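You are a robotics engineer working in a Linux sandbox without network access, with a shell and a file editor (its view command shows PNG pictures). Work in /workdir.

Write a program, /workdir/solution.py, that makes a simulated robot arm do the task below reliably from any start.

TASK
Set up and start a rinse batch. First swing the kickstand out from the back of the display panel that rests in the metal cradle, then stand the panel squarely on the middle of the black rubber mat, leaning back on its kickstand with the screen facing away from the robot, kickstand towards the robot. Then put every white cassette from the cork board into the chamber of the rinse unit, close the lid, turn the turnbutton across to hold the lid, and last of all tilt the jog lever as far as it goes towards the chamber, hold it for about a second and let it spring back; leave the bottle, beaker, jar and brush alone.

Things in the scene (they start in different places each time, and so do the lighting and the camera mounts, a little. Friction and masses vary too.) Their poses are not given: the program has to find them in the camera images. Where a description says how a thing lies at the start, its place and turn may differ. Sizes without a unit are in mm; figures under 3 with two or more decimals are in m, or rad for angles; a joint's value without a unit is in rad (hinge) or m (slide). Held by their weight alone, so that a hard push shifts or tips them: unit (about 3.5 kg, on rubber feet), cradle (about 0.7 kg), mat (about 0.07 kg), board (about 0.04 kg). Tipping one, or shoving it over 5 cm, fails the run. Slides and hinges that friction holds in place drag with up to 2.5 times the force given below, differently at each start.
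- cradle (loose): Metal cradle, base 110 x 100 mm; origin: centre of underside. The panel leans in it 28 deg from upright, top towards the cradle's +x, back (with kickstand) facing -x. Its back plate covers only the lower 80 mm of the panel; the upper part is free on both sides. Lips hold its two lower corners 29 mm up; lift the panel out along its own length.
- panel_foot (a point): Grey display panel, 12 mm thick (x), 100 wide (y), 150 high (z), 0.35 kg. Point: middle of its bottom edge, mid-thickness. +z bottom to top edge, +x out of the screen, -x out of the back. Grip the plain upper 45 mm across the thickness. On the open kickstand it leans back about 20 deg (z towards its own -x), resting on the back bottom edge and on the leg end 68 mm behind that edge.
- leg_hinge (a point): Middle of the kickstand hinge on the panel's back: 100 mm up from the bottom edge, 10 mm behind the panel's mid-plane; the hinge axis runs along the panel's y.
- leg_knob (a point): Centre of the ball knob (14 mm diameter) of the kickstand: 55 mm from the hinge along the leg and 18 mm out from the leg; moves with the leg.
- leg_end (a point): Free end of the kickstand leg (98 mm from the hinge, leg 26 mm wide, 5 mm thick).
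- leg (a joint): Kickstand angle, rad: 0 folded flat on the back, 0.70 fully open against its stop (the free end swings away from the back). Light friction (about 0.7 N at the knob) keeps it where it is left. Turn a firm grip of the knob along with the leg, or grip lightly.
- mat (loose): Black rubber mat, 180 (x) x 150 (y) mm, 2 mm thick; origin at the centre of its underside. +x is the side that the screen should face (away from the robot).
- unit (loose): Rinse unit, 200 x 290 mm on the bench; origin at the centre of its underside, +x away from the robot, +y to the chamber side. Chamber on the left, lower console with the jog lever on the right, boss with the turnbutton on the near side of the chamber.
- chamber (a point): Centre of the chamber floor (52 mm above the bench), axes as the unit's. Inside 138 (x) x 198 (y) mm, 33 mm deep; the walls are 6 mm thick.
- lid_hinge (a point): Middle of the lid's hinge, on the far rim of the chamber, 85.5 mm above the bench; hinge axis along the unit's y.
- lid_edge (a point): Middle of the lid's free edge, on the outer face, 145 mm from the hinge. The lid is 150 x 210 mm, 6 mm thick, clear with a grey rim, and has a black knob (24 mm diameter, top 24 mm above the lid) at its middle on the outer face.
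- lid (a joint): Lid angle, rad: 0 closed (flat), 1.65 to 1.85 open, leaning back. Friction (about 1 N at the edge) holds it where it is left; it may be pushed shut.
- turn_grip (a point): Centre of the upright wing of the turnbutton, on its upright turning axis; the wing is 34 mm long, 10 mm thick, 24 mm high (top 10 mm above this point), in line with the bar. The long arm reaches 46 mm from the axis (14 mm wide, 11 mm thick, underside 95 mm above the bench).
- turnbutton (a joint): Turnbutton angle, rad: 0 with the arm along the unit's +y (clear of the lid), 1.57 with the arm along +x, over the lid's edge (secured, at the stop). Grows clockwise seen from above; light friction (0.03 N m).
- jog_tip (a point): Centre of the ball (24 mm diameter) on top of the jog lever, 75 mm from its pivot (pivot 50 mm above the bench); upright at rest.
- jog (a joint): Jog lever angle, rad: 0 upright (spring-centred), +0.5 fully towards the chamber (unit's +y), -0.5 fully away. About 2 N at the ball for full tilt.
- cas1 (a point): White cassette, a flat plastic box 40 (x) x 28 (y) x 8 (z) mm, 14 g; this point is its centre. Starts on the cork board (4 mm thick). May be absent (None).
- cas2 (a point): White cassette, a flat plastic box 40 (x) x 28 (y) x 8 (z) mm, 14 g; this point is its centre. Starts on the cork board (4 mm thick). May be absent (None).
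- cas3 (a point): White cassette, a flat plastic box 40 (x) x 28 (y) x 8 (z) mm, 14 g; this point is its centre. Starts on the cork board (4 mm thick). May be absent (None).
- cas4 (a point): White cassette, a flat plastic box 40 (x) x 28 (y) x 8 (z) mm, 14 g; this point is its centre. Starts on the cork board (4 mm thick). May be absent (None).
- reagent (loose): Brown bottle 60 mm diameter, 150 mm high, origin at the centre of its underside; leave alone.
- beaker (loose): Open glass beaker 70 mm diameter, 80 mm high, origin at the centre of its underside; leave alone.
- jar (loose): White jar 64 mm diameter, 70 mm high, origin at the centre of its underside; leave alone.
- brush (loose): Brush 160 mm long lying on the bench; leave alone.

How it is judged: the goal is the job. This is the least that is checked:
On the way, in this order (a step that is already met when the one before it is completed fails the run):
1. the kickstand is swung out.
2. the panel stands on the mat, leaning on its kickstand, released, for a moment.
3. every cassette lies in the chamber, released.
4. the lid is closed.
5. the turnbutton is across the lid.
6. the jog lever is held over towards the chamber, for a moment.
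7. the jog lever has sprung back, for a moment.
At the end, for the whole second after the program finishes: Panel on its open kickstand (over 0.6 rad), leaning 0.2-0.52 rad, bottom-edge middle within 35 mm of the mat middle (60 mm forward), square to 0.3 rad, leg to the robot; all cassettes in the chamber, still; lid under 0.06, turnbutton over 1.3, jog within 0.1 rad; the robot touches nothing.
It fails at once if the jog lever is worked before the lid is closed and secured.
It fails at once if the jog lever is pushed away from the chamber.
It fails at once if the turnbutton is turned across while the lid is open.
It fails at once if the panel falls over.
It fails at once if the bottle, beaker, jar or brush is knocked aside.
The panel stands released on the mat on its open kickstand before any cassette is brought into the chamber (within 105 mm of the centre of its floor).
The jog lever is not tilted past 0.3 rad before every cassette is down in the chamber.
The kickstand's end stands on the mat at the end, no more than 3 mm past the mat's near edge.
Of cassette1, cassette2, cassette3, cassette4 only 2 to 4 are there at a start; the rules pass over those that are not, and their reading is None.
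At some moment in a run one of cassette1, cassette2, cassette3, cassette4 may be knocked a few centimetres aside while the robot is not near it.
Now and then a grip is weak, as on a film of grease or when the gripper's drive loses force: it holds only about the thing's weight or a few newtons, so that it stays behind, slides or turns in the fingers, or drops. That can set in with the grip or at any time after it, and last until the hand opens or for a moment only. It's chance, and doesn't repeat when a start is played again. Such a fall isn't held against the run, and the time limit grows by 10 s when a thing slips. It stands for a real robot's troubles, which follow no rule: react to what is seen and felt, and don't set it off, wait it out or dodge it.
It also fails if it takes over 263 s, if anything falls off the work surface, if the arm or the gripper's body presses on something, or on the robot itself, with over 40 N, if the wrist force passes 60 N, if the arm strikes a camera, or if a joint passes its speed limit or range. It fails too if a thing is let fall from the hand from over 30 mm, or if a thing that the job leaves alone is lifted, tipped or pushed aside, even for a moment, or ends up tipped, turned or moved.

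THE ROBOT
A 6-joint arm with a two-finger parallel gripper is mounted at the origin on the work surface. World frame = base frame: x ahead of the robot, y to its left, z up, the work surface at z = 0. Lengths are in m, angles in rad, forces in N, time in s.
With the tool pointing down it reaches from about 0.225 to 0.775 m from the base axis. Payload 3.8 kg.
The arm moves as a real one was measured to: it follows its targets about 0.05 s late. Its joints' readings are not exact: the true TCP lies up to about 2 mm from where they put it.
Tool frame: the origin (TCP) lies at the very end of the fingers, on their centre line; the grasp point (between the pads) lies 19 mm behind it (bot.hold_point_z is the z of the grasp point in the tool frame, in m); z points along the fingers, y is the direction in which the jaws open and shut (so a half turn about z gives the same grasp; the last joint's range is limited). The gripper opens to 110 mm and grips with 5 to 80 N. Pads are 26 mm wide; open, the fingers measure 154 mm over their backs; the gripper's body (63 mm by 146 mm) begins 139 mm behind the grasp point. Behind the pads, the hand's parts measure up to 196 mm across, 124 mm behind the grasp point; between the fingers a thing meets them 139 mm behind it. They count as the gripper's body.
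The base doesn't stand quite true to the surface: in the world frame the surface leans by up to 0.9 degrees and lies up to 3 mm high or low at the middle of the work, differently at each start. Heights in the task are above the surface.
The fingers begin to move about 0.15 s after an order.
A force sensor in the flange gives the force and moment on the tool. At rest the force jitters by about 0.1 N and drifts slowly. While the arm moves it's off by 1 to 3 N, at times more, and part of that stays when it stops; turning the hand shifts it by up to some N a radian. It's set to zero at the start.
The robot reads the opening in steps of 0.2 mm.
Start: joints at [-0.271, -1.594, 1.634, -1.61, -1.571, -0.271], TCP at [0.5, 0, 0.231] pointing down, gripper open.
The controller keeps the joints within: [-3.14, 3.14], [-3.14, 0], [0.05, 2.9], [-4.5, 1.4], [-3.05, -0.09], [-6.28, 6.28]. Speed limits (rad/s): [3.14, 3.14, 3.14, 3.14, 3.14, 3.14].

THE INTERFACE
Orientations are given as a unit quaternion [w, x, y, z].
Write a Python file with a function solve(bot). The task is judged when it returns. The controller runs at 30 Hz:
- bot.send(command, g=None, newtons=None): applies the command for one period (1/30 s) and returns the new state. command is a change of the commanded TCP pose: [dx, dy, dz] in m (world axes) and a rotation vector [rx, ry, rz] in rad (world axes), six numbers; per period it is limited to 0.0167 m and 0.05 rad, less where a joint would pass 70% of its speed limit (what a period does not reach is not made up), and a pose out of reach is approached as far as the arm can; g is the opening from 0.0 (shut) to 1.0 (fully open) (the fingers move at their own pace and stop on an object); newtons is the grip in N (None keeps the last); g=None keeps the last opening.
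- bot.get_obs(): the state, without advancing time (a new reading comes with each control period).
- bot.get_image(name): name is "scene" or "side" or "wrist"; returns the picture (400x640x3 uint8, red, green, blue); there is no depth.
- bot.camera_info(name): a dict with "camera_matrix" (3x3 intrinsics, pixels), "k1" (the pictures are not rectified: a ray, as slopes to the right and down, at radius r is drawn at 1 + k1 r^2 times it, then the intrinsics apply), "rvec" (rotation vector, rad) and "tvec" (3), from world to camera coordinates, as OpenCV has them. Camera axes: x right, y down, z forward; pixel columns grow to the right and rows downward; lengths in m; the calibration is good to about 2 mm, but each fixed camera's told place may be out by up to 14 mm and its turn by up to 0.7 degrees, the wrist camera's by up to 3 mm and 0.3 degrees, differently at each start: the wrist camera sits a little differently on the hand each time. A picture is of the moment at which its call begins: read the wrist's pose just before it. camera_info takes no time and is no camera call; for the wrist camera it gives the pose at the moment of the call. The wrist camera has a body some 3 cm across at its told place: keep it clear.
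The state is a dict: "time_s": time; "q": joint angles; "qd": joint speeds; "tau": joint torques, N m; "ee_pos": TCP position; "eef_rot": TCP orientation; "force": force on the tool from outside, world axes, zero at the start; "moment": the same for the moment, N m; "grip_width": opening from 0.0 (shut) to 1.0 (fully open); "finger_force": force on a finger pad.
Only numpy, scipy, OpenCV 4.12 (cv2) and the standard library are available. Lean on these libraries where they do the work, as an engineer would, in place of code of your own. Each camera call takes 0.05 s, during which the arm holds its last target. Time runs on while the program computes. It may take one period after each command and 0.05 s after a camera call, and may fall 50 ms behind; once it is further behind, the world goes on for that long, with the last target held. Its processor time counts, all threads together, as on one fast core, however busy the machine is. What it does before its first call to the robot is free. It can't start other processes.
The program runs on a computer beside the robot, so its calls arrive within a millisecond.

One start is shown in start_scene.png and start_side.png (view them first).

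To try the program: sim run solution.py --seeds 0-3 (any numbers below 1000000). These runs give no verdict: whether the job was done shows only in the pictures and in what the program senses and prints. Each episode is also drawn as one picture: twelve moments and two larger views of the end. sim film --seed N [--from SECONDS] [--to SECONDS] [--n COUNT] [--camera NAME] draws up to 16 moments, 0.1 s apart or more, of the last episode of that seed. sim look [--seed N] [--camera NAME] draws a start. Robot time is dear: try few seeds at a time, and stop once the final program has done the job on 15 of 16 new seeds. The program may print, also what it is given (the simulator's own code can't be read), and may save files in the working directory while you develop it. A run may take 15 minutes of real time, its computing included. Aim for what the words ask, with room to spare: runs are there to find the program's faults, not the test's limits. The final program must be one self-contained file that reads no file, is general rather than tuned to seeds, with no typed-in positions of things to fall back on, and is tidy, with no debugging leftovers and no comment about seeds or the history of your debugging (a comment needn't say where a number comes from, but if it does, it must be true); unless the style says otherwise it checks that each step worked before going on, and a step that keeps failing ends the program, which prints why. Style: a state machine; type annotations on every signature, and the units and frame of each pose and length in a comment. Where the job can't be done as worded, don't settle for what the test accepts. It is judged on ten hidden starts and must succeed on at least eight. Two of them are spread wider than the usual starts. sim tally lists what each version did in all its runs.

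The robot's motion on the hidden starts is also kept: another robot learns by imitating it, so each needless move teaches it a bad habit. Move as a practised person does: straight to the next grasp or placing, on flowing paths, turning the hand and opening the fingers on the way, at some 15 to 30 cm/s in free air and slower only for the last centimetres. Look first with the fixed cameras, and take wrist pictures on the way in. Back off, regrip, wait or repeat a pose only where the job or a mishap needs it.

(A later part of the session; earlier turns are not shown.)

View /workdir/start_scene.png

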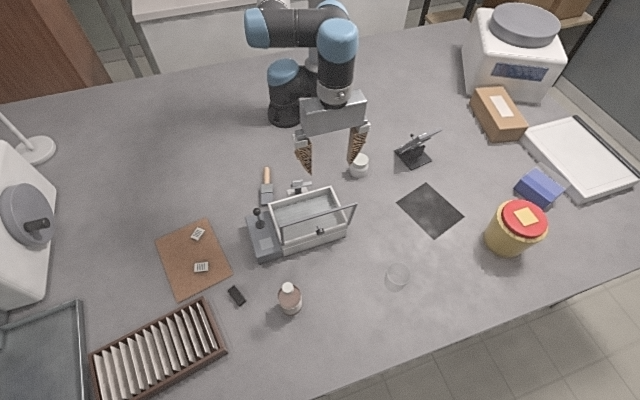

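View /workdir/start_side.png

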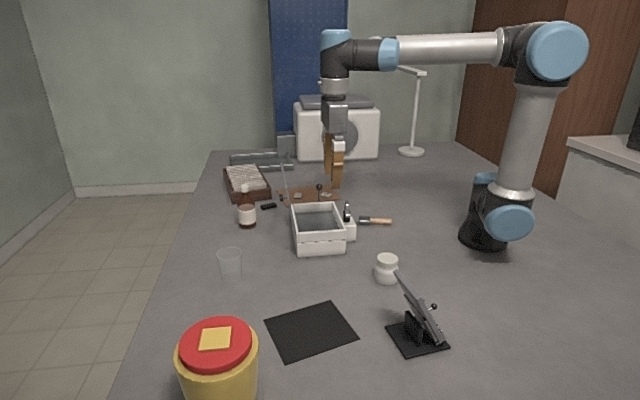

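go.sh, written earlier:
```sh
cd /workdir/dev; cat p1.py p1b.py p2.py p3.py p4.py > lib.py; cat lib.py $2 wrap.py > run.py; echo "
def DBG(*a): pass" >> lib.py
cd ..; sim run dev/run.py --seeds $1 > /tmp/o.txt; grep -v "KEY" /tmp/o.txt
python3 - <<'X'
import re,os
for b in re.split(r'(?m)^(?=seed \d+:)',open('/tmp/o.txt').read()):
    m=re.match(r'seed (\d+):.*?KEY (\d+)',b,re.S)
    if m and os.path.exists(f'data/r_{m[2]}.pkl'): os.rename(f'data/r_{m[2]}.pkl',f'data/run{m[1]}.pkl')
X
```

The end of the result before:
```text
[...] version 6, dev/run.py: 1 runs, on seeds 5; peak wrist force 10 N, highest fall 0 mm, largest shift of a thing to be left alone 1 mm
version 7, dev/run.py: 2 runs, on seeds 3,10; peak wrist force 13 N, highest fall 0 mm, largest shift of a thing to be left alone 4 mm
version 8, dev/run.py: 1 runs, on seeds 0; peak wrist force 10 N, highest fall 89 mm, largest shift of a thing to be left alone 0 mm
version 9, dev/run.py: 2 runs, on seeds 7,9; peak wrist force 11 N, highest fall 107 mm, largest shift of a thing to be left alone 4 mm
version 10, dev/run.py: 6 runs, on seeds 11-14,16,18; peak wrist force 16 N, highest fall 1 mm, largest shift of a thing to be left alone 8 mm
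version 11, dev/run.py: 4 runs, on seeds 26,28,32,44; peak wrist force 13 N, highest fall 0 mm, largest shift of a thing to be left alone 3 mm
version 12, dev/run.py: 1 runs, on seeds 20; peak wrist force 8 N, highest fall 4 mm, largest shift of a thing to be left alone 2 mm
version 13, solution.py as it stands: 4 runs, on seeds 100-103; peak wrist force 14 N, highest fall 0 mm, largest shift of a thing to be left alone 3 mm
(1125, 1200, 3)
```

```bash
cd /workdir && ls data | head -80 | tr '\n' ' '; sim film --seed 102 --n 2 --camera scene; sim film --help 2>&1 | head -20
```

```text
run0.pkl run10.pkl run11.pkl run12.pkl run13.pkl run14.pkl run16.pkl run18.pkl run20.pkl run26.pkl run28.pkl run3.pkl run32.pkl run44.pkl run5.pkl run7.pkl run9.pkl start0.pkl start1.pkl start10.pkl start11.pkl start12.pkl start13.pkl start14.pkl start15.pkl start16.pkl start17.pkl start18.pkl start19.pkl start2.pkl start20.pkl start21.pkl start22.pkl start23.pkl start24.pkl start25.pkl start26.pkl start27.pkl start28.pkl start29.pkl start3.pkl start30.pkl start31.pkl start32.pkl start33.pkl start34.pkl start35.pkl start36.pkl start37.pkl start38.pkl start39.pkl start4.pkl start40.pkl start41.pkl start42.pkl start43.pkl start44.pkl start45.pkl start46.pkl start47.pkl start48.pkl start49.pkl start5.pkl start50.pkl start51.pkl start52.pkl start53.pkl start54.pkl start55.pkl start6.pkl start7.pkl start8.pkl start9.pkl survey.pkl picture: /workdir/pics/part_1_102.png
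usage: sim film [-h] [--seed SEED] [--from START] [--to STOP] [--n N]
                [--camera CAMERA]

options:
  -h, --help       show this help message and exit
  --seed SEED
  --from START
  --to STOP
  --n N
  --camera CAMERA
```

```bash
cd /workdir && python3 -c "
import cv2;print(cv2.imread('pics/part_1_102.png').shape)"; cat > dev/diff.py <<'E'
import subprocess,sys,cv2,numpy as np
out=[]
cam=sys.argv[1]
for s in sys.argv[2:]:
    p=subprocess.run(['sim','film','--seed',s,'--n','2','--camera',cam],capture_output=True,text=True).stdout.split('picture:')[-1].strip()
    im=cv2.imread(p); h,w=im.shape[:2]
    a,b=(im[:,:w//2],im[:,w//2:]) if w>1.9*h else (im[:h//2],im[h//2:])
    ga,gb=cv2.cvtColor(a,cv2.COLOR_BGR2GRAY),cv2.cvtColor(b,cv2.COLOR_BGR2GRAY)
    o=np.dstack([ga,ga,gb]); cv2.putText(o,s,(5,40),0,0.8,(0,255,255),2); out.append(o)
while len(out)%2: out.append(out[0]*0)
cv2.imwrite('pics/diff.png',np.vstack([np.hstack(out[i:i+2]) for i in range(0,len(out),2)]))
print(out[0].shape)
E
python3 dev/diff.py scene 11 12 13 14 16 18
```

View /workdir/pics/diff.png

```text
(450, 1200, 3)
(450, 600, 3)
```

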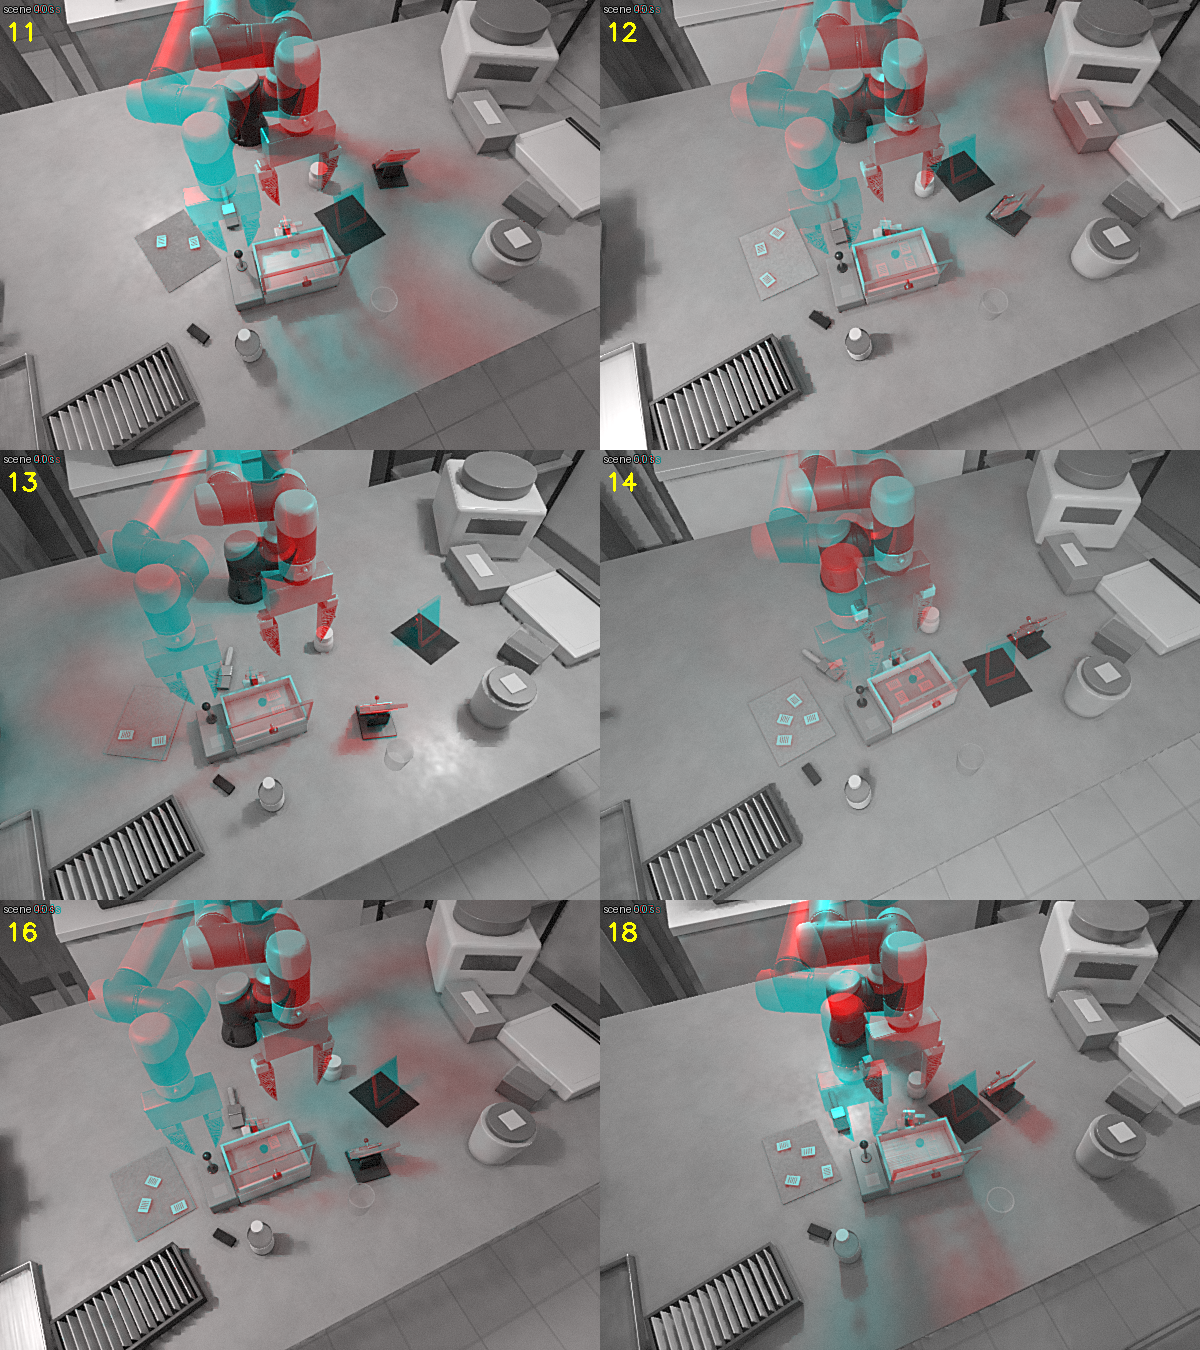

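```bash
cd /workdir && python3 dev/diff.py scene 100 101 102 103 18 && python3 -c "
import cv2,numpy as np
im=cv2.imread('pics/diff.png')
t=[im[r*450+110:r*450+390,c*600+100:c*600+480] for r,c in [(0,0),(0,1),(1,0),(1,1),(2,0),(2,1)]]
t=[cv2.resize(x,None,fx=2,fy=2,interpolation=cv2.INTER_CUBIC) for x in t]
cv2.imwrite('pics/diff2.png',np.vstack([np.hstack(t[i:i+2]) for i in (0,2,4)]))
"
```

View /workdir/pics/diff2.png

```text
(450, 600, 3)
```

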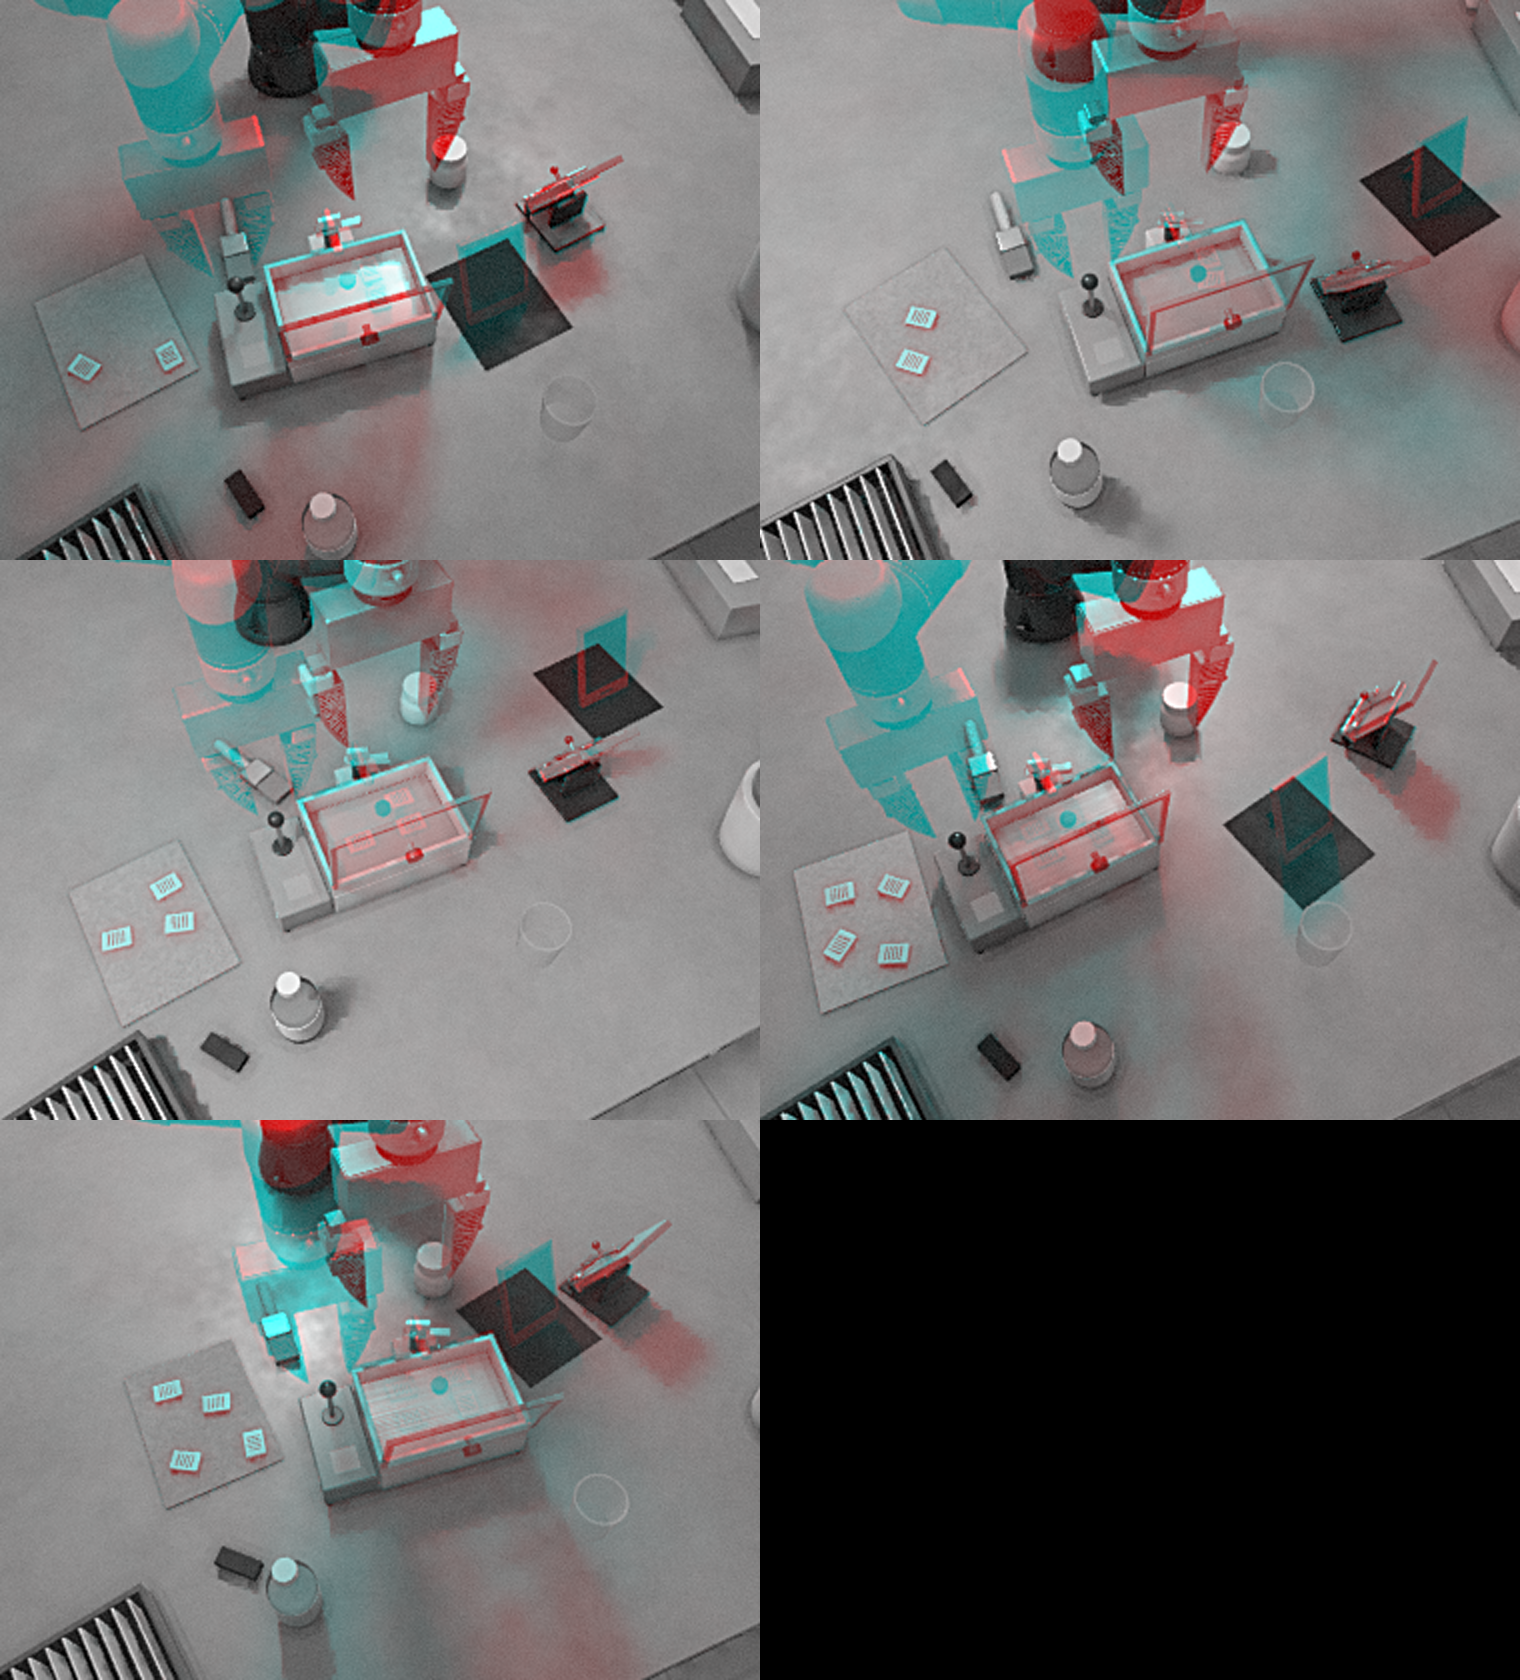

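```bash
cd /workdir && python3 dev/diff.py scene 11 12 13 14 16 18 && python3 -c "
import cv2,numpy as np
im=cv2.imread('pics/diff.png')
t=[im[r*450+110:r*450+390,c*600+100:c*600+480] for r,c in [(0,0),(0,1),(1,0),(1,1),(2,0),(2,1)]]
t=[cv2.resize(x,None,fx=2,fy=2,interpolation=cv2.INTER_CUBIC) for x in t]
cv2.imwrite('pics/diff2.png',np.vstack([np.hstack(t[i:i+2]) for i in (0,2,4)]))
"; sim run solution.py --seeds 104-109; sim tally solution.py | tail -1
```

View /workdir/pics/diff2.png

```text
(450, 600, 3)
seed 104: ran (39.68 s, 0.55 s of it while the program computed)
  peaks (forces smoothed over 0.04 s; joint_speed as a share of its limit): {'wrist_N': 9.5, 'joint_speed': 0.49}
  printed:
    The rinse batch is started.
seed 105: ran (39.18 s, 0.54 s of it while the program computed)
  peaks (forces smoothed over 0.04 s; joint_speed as a share of its limit): {'wrist_N': 10.05, 'joint_speed': 0.49}
  printed:
    The rinse batch is started.
seed 106: ran (39.44 s, 0.31 s of it while the program computed)
  peaks (forces smoothed over 0.04 s; joint_speed as a share of its limit): {'wrist_N': 12.58, 'joint_speed': 0.47}
  printed:
    The rinse batch is started.
seed 107: ran (39.19 s, 0.59 s of it while the program computed)
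  peaks (forces smoothed over 0.04 s; joint_speed as a share of its limit): {'wrist_N': 9.95, 'joint_speed': 0.49}
  printed:
    The rinse batch is started.
seed 108: ran (51.67 s, 0.67 s of it while the program computed)
  peaks (forces smoothed over 0.04 s; joint_speed as a share of its limit): {'wrist_N': 11.68, 'joint_speed': 0.49}
  printed:
    The rinse batch is started.
seed 109: ran (41.5 s, 0.53 s of it while the program computed)
  peaks (forces smoothed over 0.04 s; joint_speed as a share of its limit): {'wrist_N': 11.76, 'joint_speed': 0.48}
  printed:
    The rinse batch is started.
seed 104 drawn, picture: /workdir/pics/film_88_104.png
seed 105 drawn, picture: /workdir/pics/film_88_105.png
seed 106 drawn, picture: /workdir/pics/film_88_106.png
seed 107 drawn, picture: /workdir/pics/film_88_107.png
seed 108 drawn, picture: /workdir/pics/film_88_108.png
seed 109 drawn, picture: /workdir/pics/film_88_109.png
6 run
version 13, solution.py as it stands: 10 runs, on seeds 100-109; peak wrist force 14 N, highest fall 0 mm, largest shift of a thing to be left alone 8 mm
```

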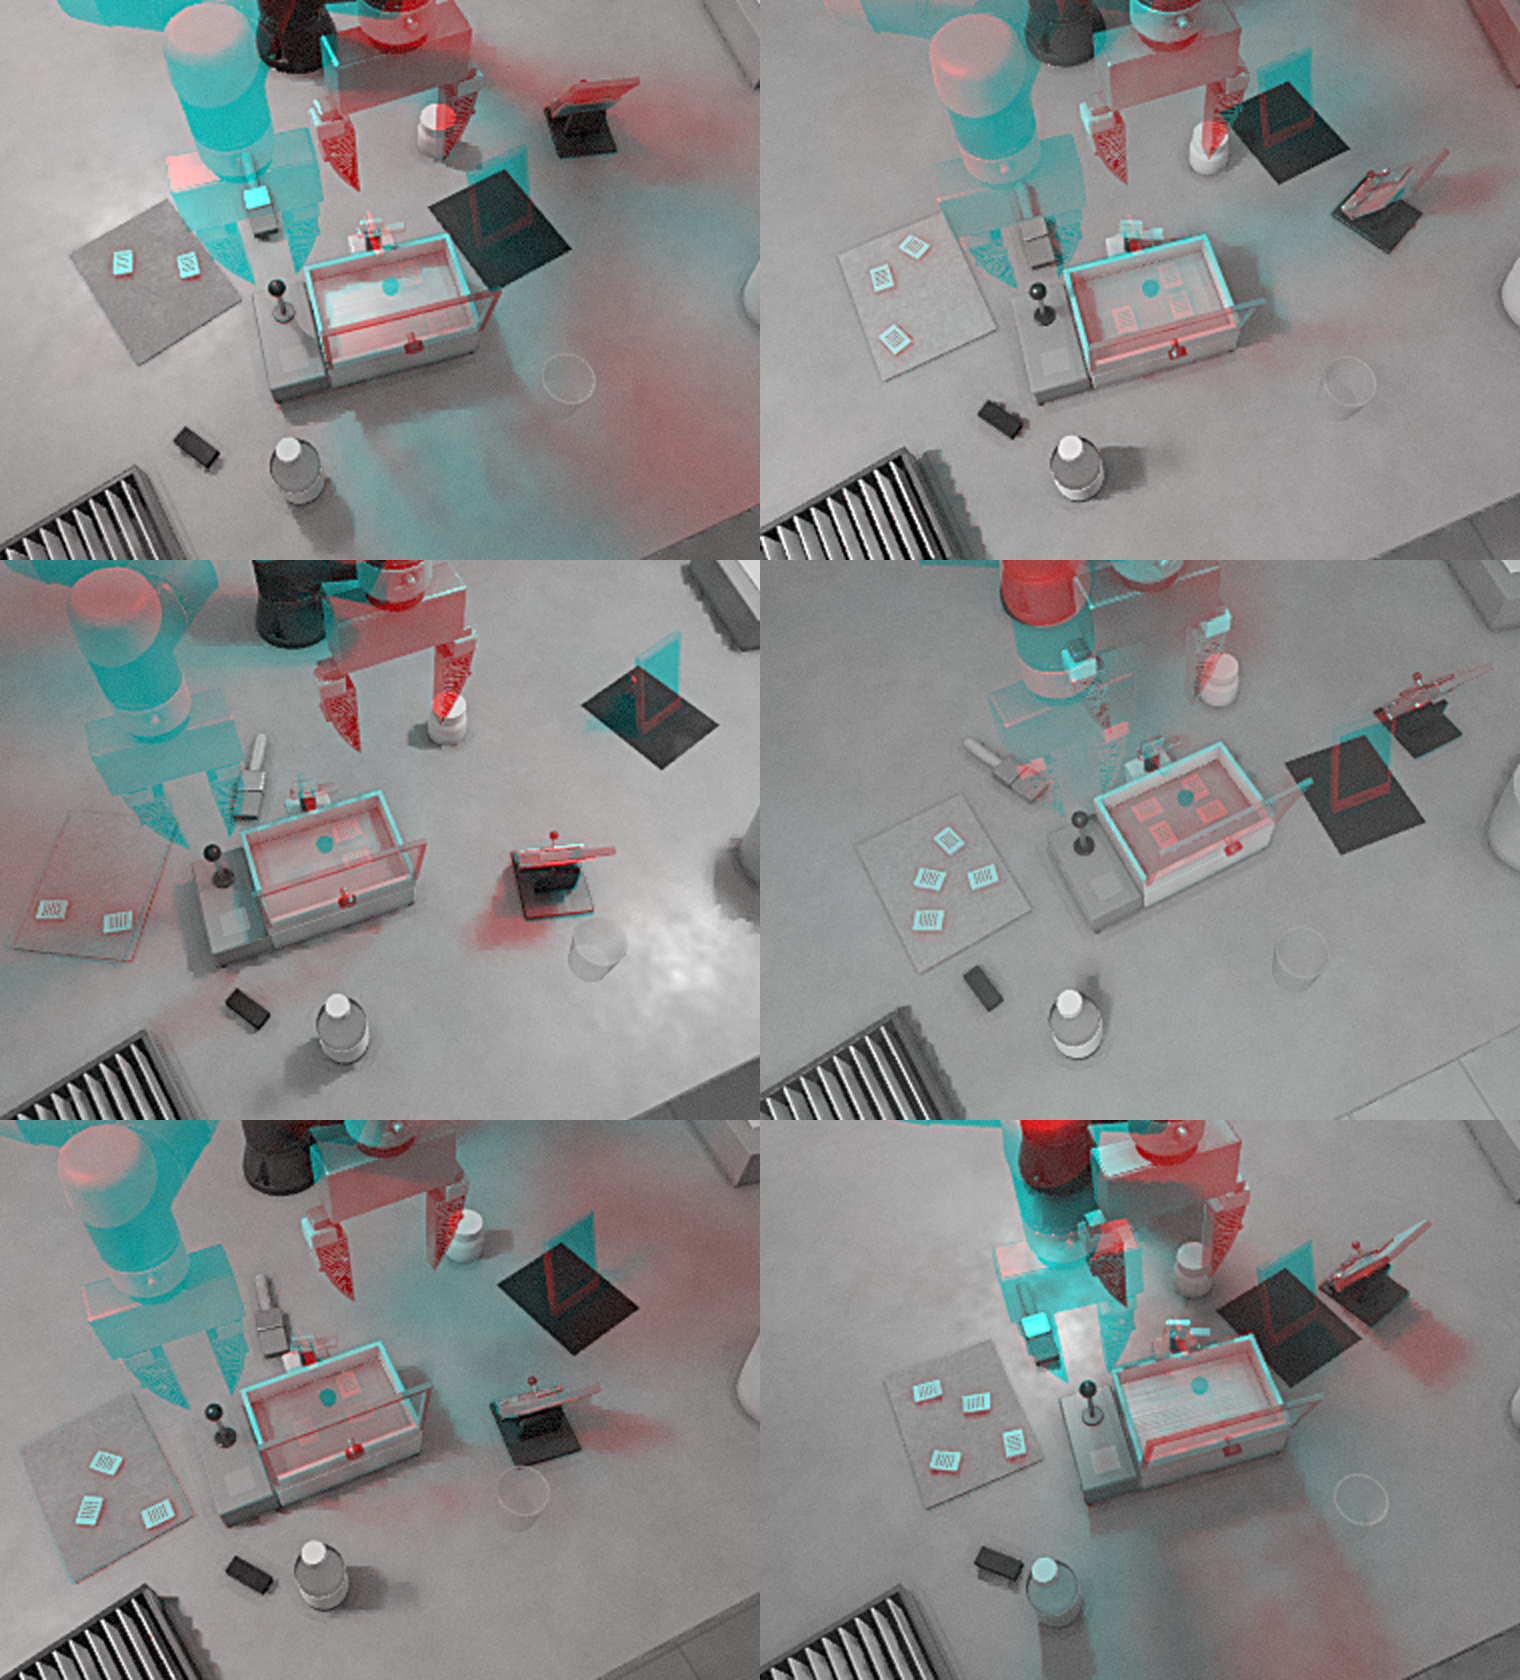

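```bash
cd /workdir && cat > dev/zoom.py <<'E'
import cv2,numpy as np
im=cv2.imread('pics/diff.png')
t=[im[r*450+110:r*450+390,c*600+80:c*600+480] for r in range(im.shape[0]//450) for c in (0,1)]
t=[cv2.resize(x,None,fx=2,fy=2,interpolation=cv2.INTER_CUBIC) for x in t]
cv2.imwrite('pics/diff2.png',np.vstack([np.hstack(t[i:i+2]) for i in range(0,len(t),2)]))
E
python3 dev/diff.py scene 104 105 106 107 108 109 && python3 dev/zoom.py
```

View /workdir/pics/diff2.png

```text
(450, 600, 3)
```

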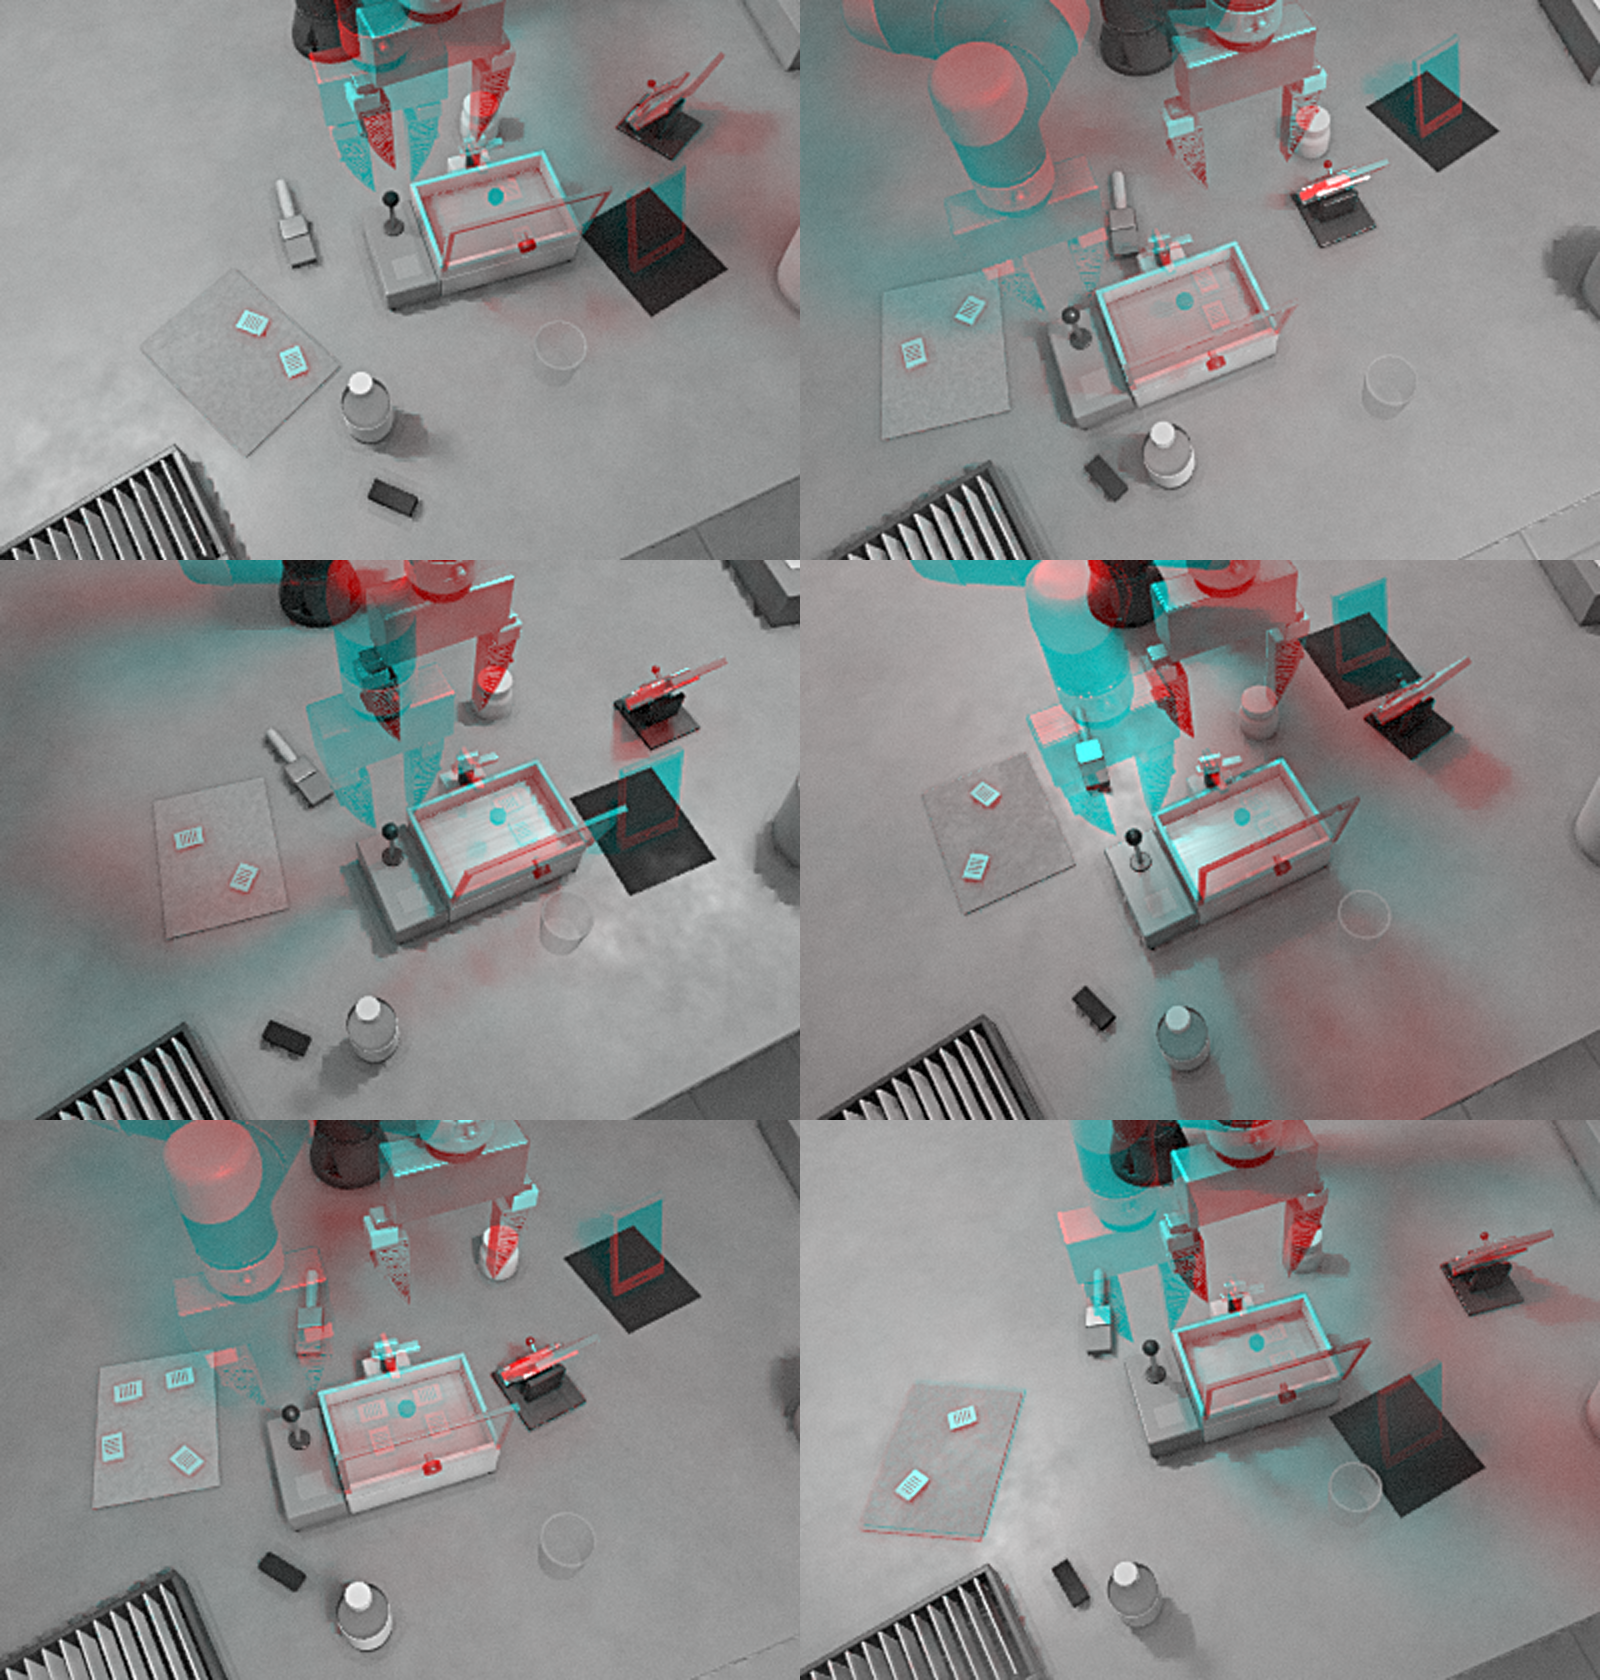

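```bash
cd /workdir && sim film --seed 109 --from 21.5 --to 25.25 --n 16 --camera wrist; cat dev/tr.py; cat dev/go.sh; sed -n 1,60p dev/t9.py
```

```text
picture: /workdir/pics/part_25_109.png
from u import *
import sys
L=run(sys.argv[1]);a,b=float(sys.argv[2]),float(sys.argv[3]);k=int(sys.argv[4]) if len(sys.argv)>4 else 1
for c,g,ob in [x for x in L['obs'] if a<=x[2]['time_s']<=b][::k]: print(round(ob['time_s'],2),ob['ee_pos'],np.round(ob['force'],1),np.round(ob['moment'],2),round(ob['grip_width']*110,1),round(ob['finger_force'],1))
cd /workdir/dev; cat p1.py p1b.py p2.py p3.py p4.py > lib.py; cat lib.py $2 wrap.py > run.py; echo "
def DBG(*a): pass" >> lib.py
cd ..; sim run dev/run.py --seeds $1 > /tmp/o.txt; grep -v "KEY" /tmp/o.txt
python3 - <<'X'
import re,os
for b in re.split(r'(?m)^(?=seed \d+:)',open('/tmp/o.txt').read()):
    m=re.match(r'seed (\d+):.*?KEY (\d+)',b,re.S)
    if m and os.path.exists(f'data/r_{m[2]}.pkl'): os.rename(f'data/r_{m[2]}.pkl',f'data/run{m[1]}.pkl')
X
from u import *
import lib,time
from lib import *
from multiprocessing import Pool
def one(s):
    d=load(s);V=[make_view(n,*d[n],d['obs']) for n in CAMERAS];t=time.process_time()
    sc=survey(V);t=time.process_time()-t;S=np.array([[sc.support([v],n) for n in sc.shapes] for v in V])
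    out=f"{s} {t:.2f} min {np.round(S.min(1),2)} cam {np.round(np.abs(sc.state[6:18]).reshape(4,3).max(1),3)}"
    rng=np.random.default_rng(s);eyes=[sc.eye(v) for v in V];bad=[]
    for k in range(5):
        for v,e in zip(V[1:],eyes[1:]): v.told=e@frame(unit_vector(rng.normal(size=3))*.016,unit_vector(rng.normal(size=3))*.014)
        try:
            c=survey(V);e=np.abs(c.state-sc.state)[21:33].reshape(4,3);e[:,2]=np.abs(wrap(e[:,2],np.pi))
            S2=np.array([[c.support([v],n) for n in c.shapes] for v in V])
            if e[:,:2].max()>.004 or e[:,2].max()>.04 or (S-S2).max()>.2: bad.append((np.round(e.max(1),3),np.round((S-S2).max(1),2)))
        except StepFailed as x: bad.append(str(x))
    return out+' '+str(bad)
with Pool(4) as p: R=p.map(one,range(56));print('\n'.join(r for r in R if not r.endswith('[]') or '-a' in __import__('sys').argv))
```

View /workdir/pics/part_25_109.png

```bash
cd /workdir/dev && cat u.py; python3 - <<'E'
from u import *
from scipy.spatial.transform import Rotation as R
L=run(13)
for c,g,ob in L['obs']:
    if ob['ee_pos'][2]<0.022 and ob['ee_pos'][1]<-0.1:
        M=R.from_quat(ob['eef_rot'],scalar_first=True).as_matrix()
        print(round(ob['time_s'],2),np.round(ob['ee_pos'],4),np.round(M[:,2],2),np.round(M[:,1],2),np.round(ob['force'],1),round(ob['grip_width']*110,1),round(ob['finger_force'],1))
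E
```

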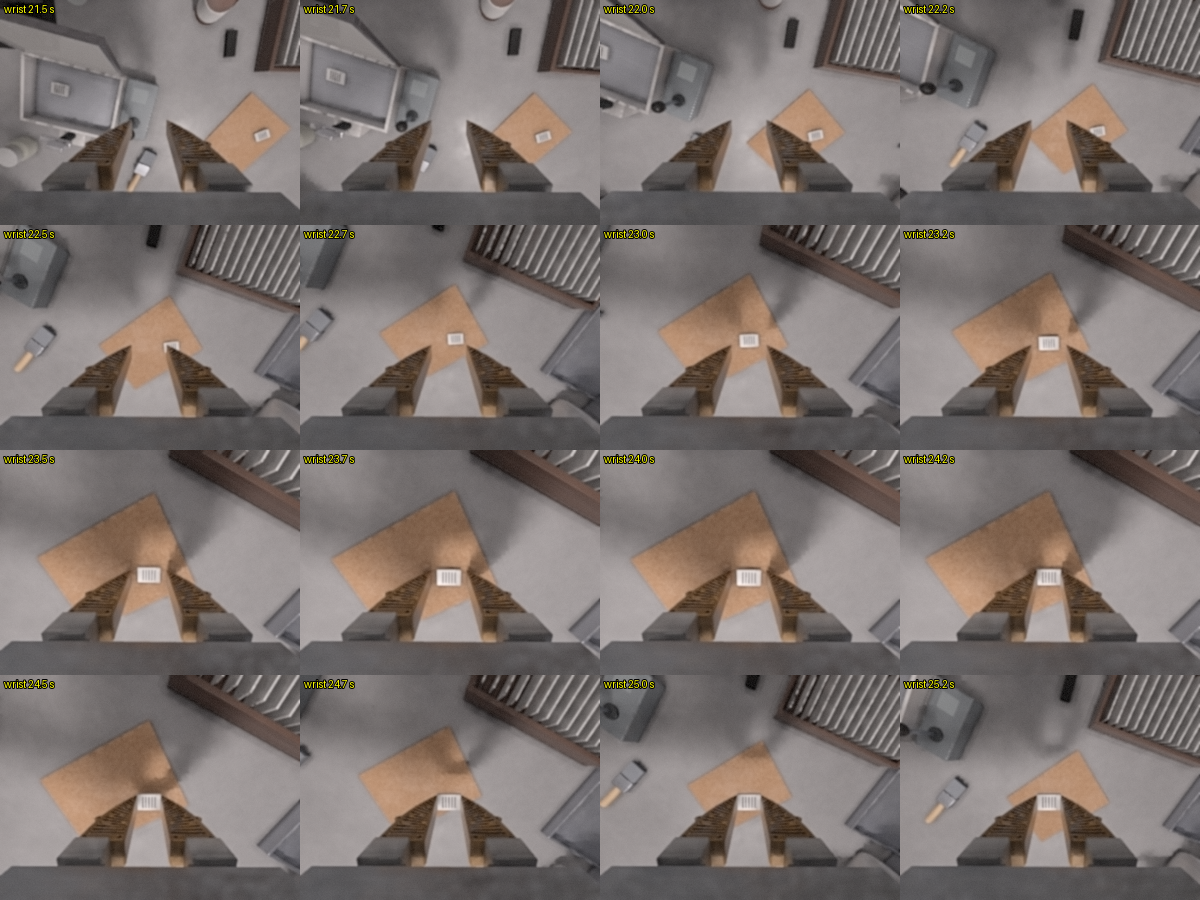

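```text
import pickle,cv2,numpy as np
from scipy.spatial.transform import Rotation as Rot
np.set_printoptions(precision=4,suppress=True,linewidth=160)
def back(i,uv,z):
    R=cv2.Rodrigues(i['rvec'])[0];c=-R.T@i['tvec']
    p=cv2.undistortPoints(np.array([[uv]],float),i['camera_matrix'],np.array([i['k1'],0,0,0])).ravel()
    d=R.T@np.r_[p,1];return c+d*(z-c[2])/d[2]
def load(s): return pickle.load(open(f'/workdir/data/start{s}.pkl','rb'))
def draw(sc,v,names,k=2):
    im=cv2.resize(np.clip(v.image[...,::-1]*130,0,255).astype('u1'),None,fx=k,fy=k,interpolation=cv2.INTER_CUBIC)
    im[cv2.resize((~v.free).astype('u1'),None,fx=k,fy=k)>0,0]=200
    for n in names:
        for p in sc.trace(v,n).pixels: cv2.circle(im,tuple(np.rint((p+.5)*k-.5).astype(int)),1,(0,255,0),-1)
    return im
def run(s): return pickle.load(open(f'/workdir/data/run{s}.pkl','rb'))
def sheet(ims,n=3):
    ims=list(ims);ims+=[ims[0]*0]*(-len(ims)%n)
    cv2.imwrite('/tmp/a.png',np.vstack([np.hstack(ims[i:i+n]) for i in range(0,len(ims),n)]))
def viewof(x):
    import lib
    sc=lib.Scene();sc.state=x[4].copy();sc.covariance=x[5].copy();return lib.make_view(*x[:4]),sc
16.72 [ 0.4924 -0.4307  0.0212] [-0.01 -0.   -1.  ] [ 0.21  0.98 -0.  ] [ 0.9  1.1 -0.1] 57.9 0.0
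16.75 [ 0.4923 -0.4307  0.0182] [-0.01 -0.   -1.  ] [ 0.21  0.98 -0.  ] [1.5 0.4 0.1] 57.9 0.0
16.78 [ 0.4923 -0.4307  0.0157] [-0.01 -0.   -1.  ] [ 0.21  0.98 -0.  ] [0.9 1.1 0.2] 57.9 0.0
16.82 [ 0.4923 -0.4308  0.0135] [-0.01 -0.   -1.  ] [ 0.21  0.98 -0.  ] [1.  1.  0.3] 57.9 0.0
16.85 [ 0.4923 -0.4308  0.0112] [-0.01 -0.   -1.  ] [ 0.21  0.98 -0.  ] [0.6 0.8 0.7] 57.9 0.0
16.88 [ 0.4923 -0.4308  0.0092] [-0.01 -0.   -1.  ] [ 0.21  0.98 -0.  ] [1.1 0.3 0.2] 57.9 0.0
16.92 [ 0.4922 -0.4307  0.0077] [-0.01 -0.   -1.  ] [ 0.21  0.98 -0.  ] [1.8 0.5 0.1] 57.9 0.0
16.95 [ 0.4922 -0.4307  0.0067] [-0.01 -0.   -1.  ] [ 0.21  0.98 -0.  ] [2.  0.5 0.3] 57.9 0.0
16.98 [ 0.4922 -0.4307  0.006 ] [-0.01 -0.   -1.  ] [ 0.21  0.98 -0.  ] [ 1.8 -0.1  0.8] 57.9 0.0
17.02 [ 0.4923 -0.4308  0.0055] [-0.01 -0.   -1.  ] [ 0.21  0.98 -0.  ] [1.5 0.2 0.7] 57.9 0.0
17.05 [ 0.4923 -0.4308  0.0049] [-0.01 -0.   -1.  ] [ 0.21  0.98 -0.  ] [1.8 0.8 0.4] 57.9 0.0
17.08 [ 0.4923 -0.4309  0.0043] [-0.01 -0.   -1.  ] [ 0.21  0.98 -0.  ] [1.4 0.6 0.3] 57.9 0.0
17.12 [ 0.4923 -0.4308  0.0036] [-0.01 -0.   -1.  ] [ 0.21  0.98 -0.  ] [1.3 0.4 0.4] 57.9 0.0
17.15 [ 0.4923 -0.4309  0.003 ] [-0.01 -0.   -1.  ] [ 0.21  0.98 -0.  ] [0.8 1.1 0.5] 57.9 0.2
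17.18 [ 0.4923 -0.4309  0.0024] [-0.01 -0.   -1.  ] [ 0.21  0.98 -0.  ] [0.  2.2 5.8] 57.9 2.8
17.22 [ 0.4923 -0.4309  0.0022] [-0.01 -0.   -1.  ] [ 0.21  0.98 -0.  ] [0.2 2.3 7.4] 57.9 3.9
17.25 [ 0.4923 -0.4309  0.0027] [-0.01 -0.   -1.  ] [ 0.21  0.98 -0.  ] [-0.1  2.1  2.9] 57.9 0.8
17.28 [ 0.4923 -0.431   0.0031] [-0.01 -0.   -1.  ] [ 0.21  0.98 -0.  ] [0.5 1.2 1.1] 57.9 0.0
17.32 [ 0.4924 -0.431   0.0032] [-0.01 -0.   -1.  ] [ 0.21  0.98 -0.  ] [0.6 1.6 0.5] 57.9 0.0
17.35 [ 0.4924 -0.4309  0.0032] [-0.01 -0.   -1.  ] [ 0.21  0.98 -0.  ] [1.1 1.5 0.4] 57.9 0.0
17.38 [ 0.4923 -0.4309  0.0032] [-0.01 -0.   -1.  ] [ 0.21  0.98 -0.  ] [0.6 1.7 0.7] 56.3 0.0
17.42 [ 0.4923 -0.4309  0.0031] [-0.01 -0.   -1.  ] [ 0.21  0.98 -0.  ] [0.7 1.6 0.9] 48.9 0.0
17.45 [ 0.4923 -0.4309  0.0031] [-0.01 -0.   -1.  ] [ 0.21  0.98 -0.  ] [0.3 1.3 0.4] 38.3 8.6
17.48 [ 0.4923 -0.4309  0.0031] [-0.01 -0.   -1.  ] [ 0.21  0.98 -0.  ] [0.8 1.9 1.1] 37.5 20.0
17.52 [ 0.4923 -0.4309  0.0031] [-0.01 -0.   -1.  ] [ 0.21  0.98 -0.  ] [0.7 1.6 0.9] 37.5 20.0
17.55 [ 0.4923 -0.4309  0.0031] [-0.01 -0.   -1.  ] [ 0.21  0.98 -0.  ] [0.5 1.5 0.9] 37.5 20.0
17.58 [ 0.4923 -0.4308  0.0032] [-0.01 -0.   -1.  ] [ 0.21  0.98 -0.  ] [ 0.6  1.7 -0.4] 37.5 20.0
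17.62 [ 0.4922 -0.4307  0.0036] [-0.01 -0.   -1.  ] [ 0.21  0.98 -0.  ] [ 0.9  1.1 -0.5] 37.5 20.0
17.65 [ 0.4922 -0.4307  0.0046] [-0.01 -0.   -1.  ] [ 0.21  0.98 -0.  ] [ 0.7  1.  -0.8] 37.5 20.0
17.68 [ 0.4921 -0.4307  0.0063] [-0.01 -0.   -1.  ] [ 0.21  0.98 -0.  ] [ 1.2  0.9 -1.8] 37.5 20.0
17.72 [ 0.4921 -0.4306  0.0089] [-0.01  0.   -1.  ] [ 0.21  0.98 -0.  ] [ 0.7  0.5 -2.2] 37.5 20.0
17.75 [ 0.4921 -0.4306  0.0125] [-0.01  0.   -1.  ] [ 0.21  0.98 -0.  ] [ 0.9 -0.2 -1.4] 37.5 20.0
17.78 [ 0.4921 -0.4306  0.017 ] [-0.01  0.   -1.  ] [ 0.21  0.98 -0.  ] [ 1.   0.1 -2.5] 37.5 20.0
23.22 [ 0.4355 -0.514   0.019 ] [-0.01 -0.   -1.  ] [ 0.39  0.92 -0.  ] [ 1.2  1.6 -1.1] 57.9 0.0
23.25 [ 0.4355 -0.514   0.0165] [-0.01 -0.   -1.  ] [ 0.39  0.92 -0.  ] [ 0.7  1.2 -0.1] 57.9 0.0
23.28 [ 0.4355 -0.5141  0.0142] [-0.01 -0.   -1.  ] [ 0.39  0.92 -0.  ] [ 1.2  1.4 -0.1] 57.9 0.0
23.32 [ 0.4355 -0.5141  0.012 ] [-0.01 -0.   -1.  ] [ 0.39  0.92 -0.  ] [0.8 0.4 0.5] 57.9 0.0
23.35 [ 0.4355 -0.5142  0.0099] [-0.01 -0.   -1.  ] [ 0.39  0.92 -0.  ] [1.3 0.6 0.2] 57.9 0.0
23.38 [ 0.4355 -0.5142  0.0082] [-0.01 -0.   -1.  ] [ 0.39  0.92 -0.  ] [ 0.8  1.4 -0.7] 57.9 0.0
23.42 [ 0.4354 -0.5141  0.0071] [-0.01 -0.   -1.  ] [ 0.39  0.92 -0.  ] [ 0.3  0.8 -0. ] 57.9 0.0
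23.45 [ 0.4354 -0.5141  0.0063] [-0.01 -0.   -1.  ] [ 0.39  0.92 -0.  ] [1.2 1.2 0.6] 57.9 0.0
23.48 [ 0.4355 -0.5141  0.0057] [-0.01 -0.   -1.  ] [ 0.39  0.92 -0.  ] [0.8 1.7 1.2] 57.9 0.0
23.52 [ 0.4355 -0.5142  0.0051] [-0.01 -0.   -1.  ] [ 0.39  0.92 -0.  ] [0.4 1.3 1.5] 57.9 0.0
23.55 [ 0.4355 -0.5142  0.0045] [-0.01 -0.   -1.  ] [ 0.39  0.92 -0.  ] [0.8 1.  1.2] 57.9 0.0
23.58 [ 0.4355 -0.5142  0.0039] [-0.01 -0.   -1.  ] [ 0.39  0.92 -0.01] [0.8 0.8 0.7] 57.9 0.0
23.62 [ 0.4355 -0.5142  0.0032] [-0.01 -0.   -1.  ] [ 0.39  0.92 -0.01] [1.6 0.6 1. ] 57.9 0.1
23.65 [ 0.4355 -0.5142  0.0026] [-0.01 -0.   -1.  ] [ 0.39  0.92 -0.01] [0.3 1.2 5.2] 57.9 2.7
23.68 [ 0.4356 -0.5144  0.0022] [-0.01 -0.   -1.  ] [ 0.39  0.92 -0.01] [-0.5  3.3 10.5] 57.9 5.1
23.72 [ 0.4356 -0.5144  0.0021] [-0.01 -0.   -1.  ] [ 0.39  0.92 -0.01] [-0.4  3.2 10. ] 57.9 5.6
23.75 [ 0.4356 -0.5143  0.0027] [-0.01 -0.   -1.  ] [ 0.39  0.92 -0.01] [0.3 2.3 3. ] 57.9 1.4
23.78 [ 0.4357 -0.5145  0.0031] [-0.01 -0.   -1.  ] [ 0.39  0.92 -0.01] [0.7 1.  0.6] 57.9 0.2
23.82 [ 0.4357 -0.5145  0.0032] [-0.01 -0.   -1.  ] [ 0.39  0.92 -0.01] [0.8 1.  0.7] 57.9 0.2
23.85 [ 0.4356 -0.5145  0.0031] [-0.01 -0.   -1.  ] [ 0.39  0.92 -0.01] [0.7 0.7 0.7] 57.9 0.3
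23.88 [ 0.4357 -0.5144  0.0031] [-0.01 -0.   -1.  ] [ 0.39  0.92 -0.01] [0.8 1.3 0.7] 56.3 0.4
23.92 [ 0.4357 -0.5144  0.0031] [-0.01 -0.   -1.  ] [ 0.39  0.92 -0.01] [0.6 1.4 1.2] 48.9 0.5
23.95 [ 0.4357 -0.5144  0.003 ] [-0.01 -0.   -1.  ] [ 0.39  0.92 -0.01] [1.1 2.2 1. ] 38.3 8.8
23.98 [ 0.4357 -0.5144  0.003 ] [-0.01 -0.   -1.  ] [ 0.39  0.92 -0.01] [0.6 1.  0.8] 37.5 20.4
24.02 [ 0.4357 -0.5144  0.003 ] [-0.01 -0.   -1.  ] [ 0.39  0.92 -0.01] [0.6 0.8 1. ] 37.5 20.4
24.05 [ 0.4357 -0.5144  0.003 ] [-0.01 -0.   -1.  ] [ 0.39  0.92 -0.01] [0.6 1.1 0.8] 37.5 20.4
24.08 [ 0.4356 -0.5143  0.0031] [-0.01 -0.   -1.  ] [ 0.39  0.92 -0.01] [ 0.8  1.  -0.3] 37.5 20.3
24.12 [ 0.4356 -0.5143  0.0035] [-0.01 -0.   -1.  ] [ 0.39  0.92 -0.01] [ 0.1  1.3 -1. ] 37.5 20.0
24.15 [ 0.4355 -0.5142  0.0045] [-0.01 -0.   -1.  ] [ 0.39  0.92 -0.01] [ 0.3  1.2 -2.2] 37.5 20.0
24.18 [ 0.4355 -0.5141  0.0062] [-0.01 -0.   -1.  ] [ 0.39  0.92 -0.  ] [ 0.2  0.7 -2.3] 37.5 20.0
24.22 [ 0.4354 -0.514   0.0089] [-0.01 -0.   -1.  ] [ 0.39  0.92 -0.  ] [ 0.6  1.1 -2.3] 37.5 20.0
24.25 [ 0.4354 -0.514   0.0126] [-0.01 -0.   -1.  ] [ 0.39  0.92 -0.  ] [ 1.3  1.4 -1.3] 37.5 20.0
24.28 [ 0.4354 -0.514   0.0172] [-0.01 -0.   -1.  ] [ 0.39  0.92 -0.  ] [ 0.7  1.8 -1.9] 37.5 20.0
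```

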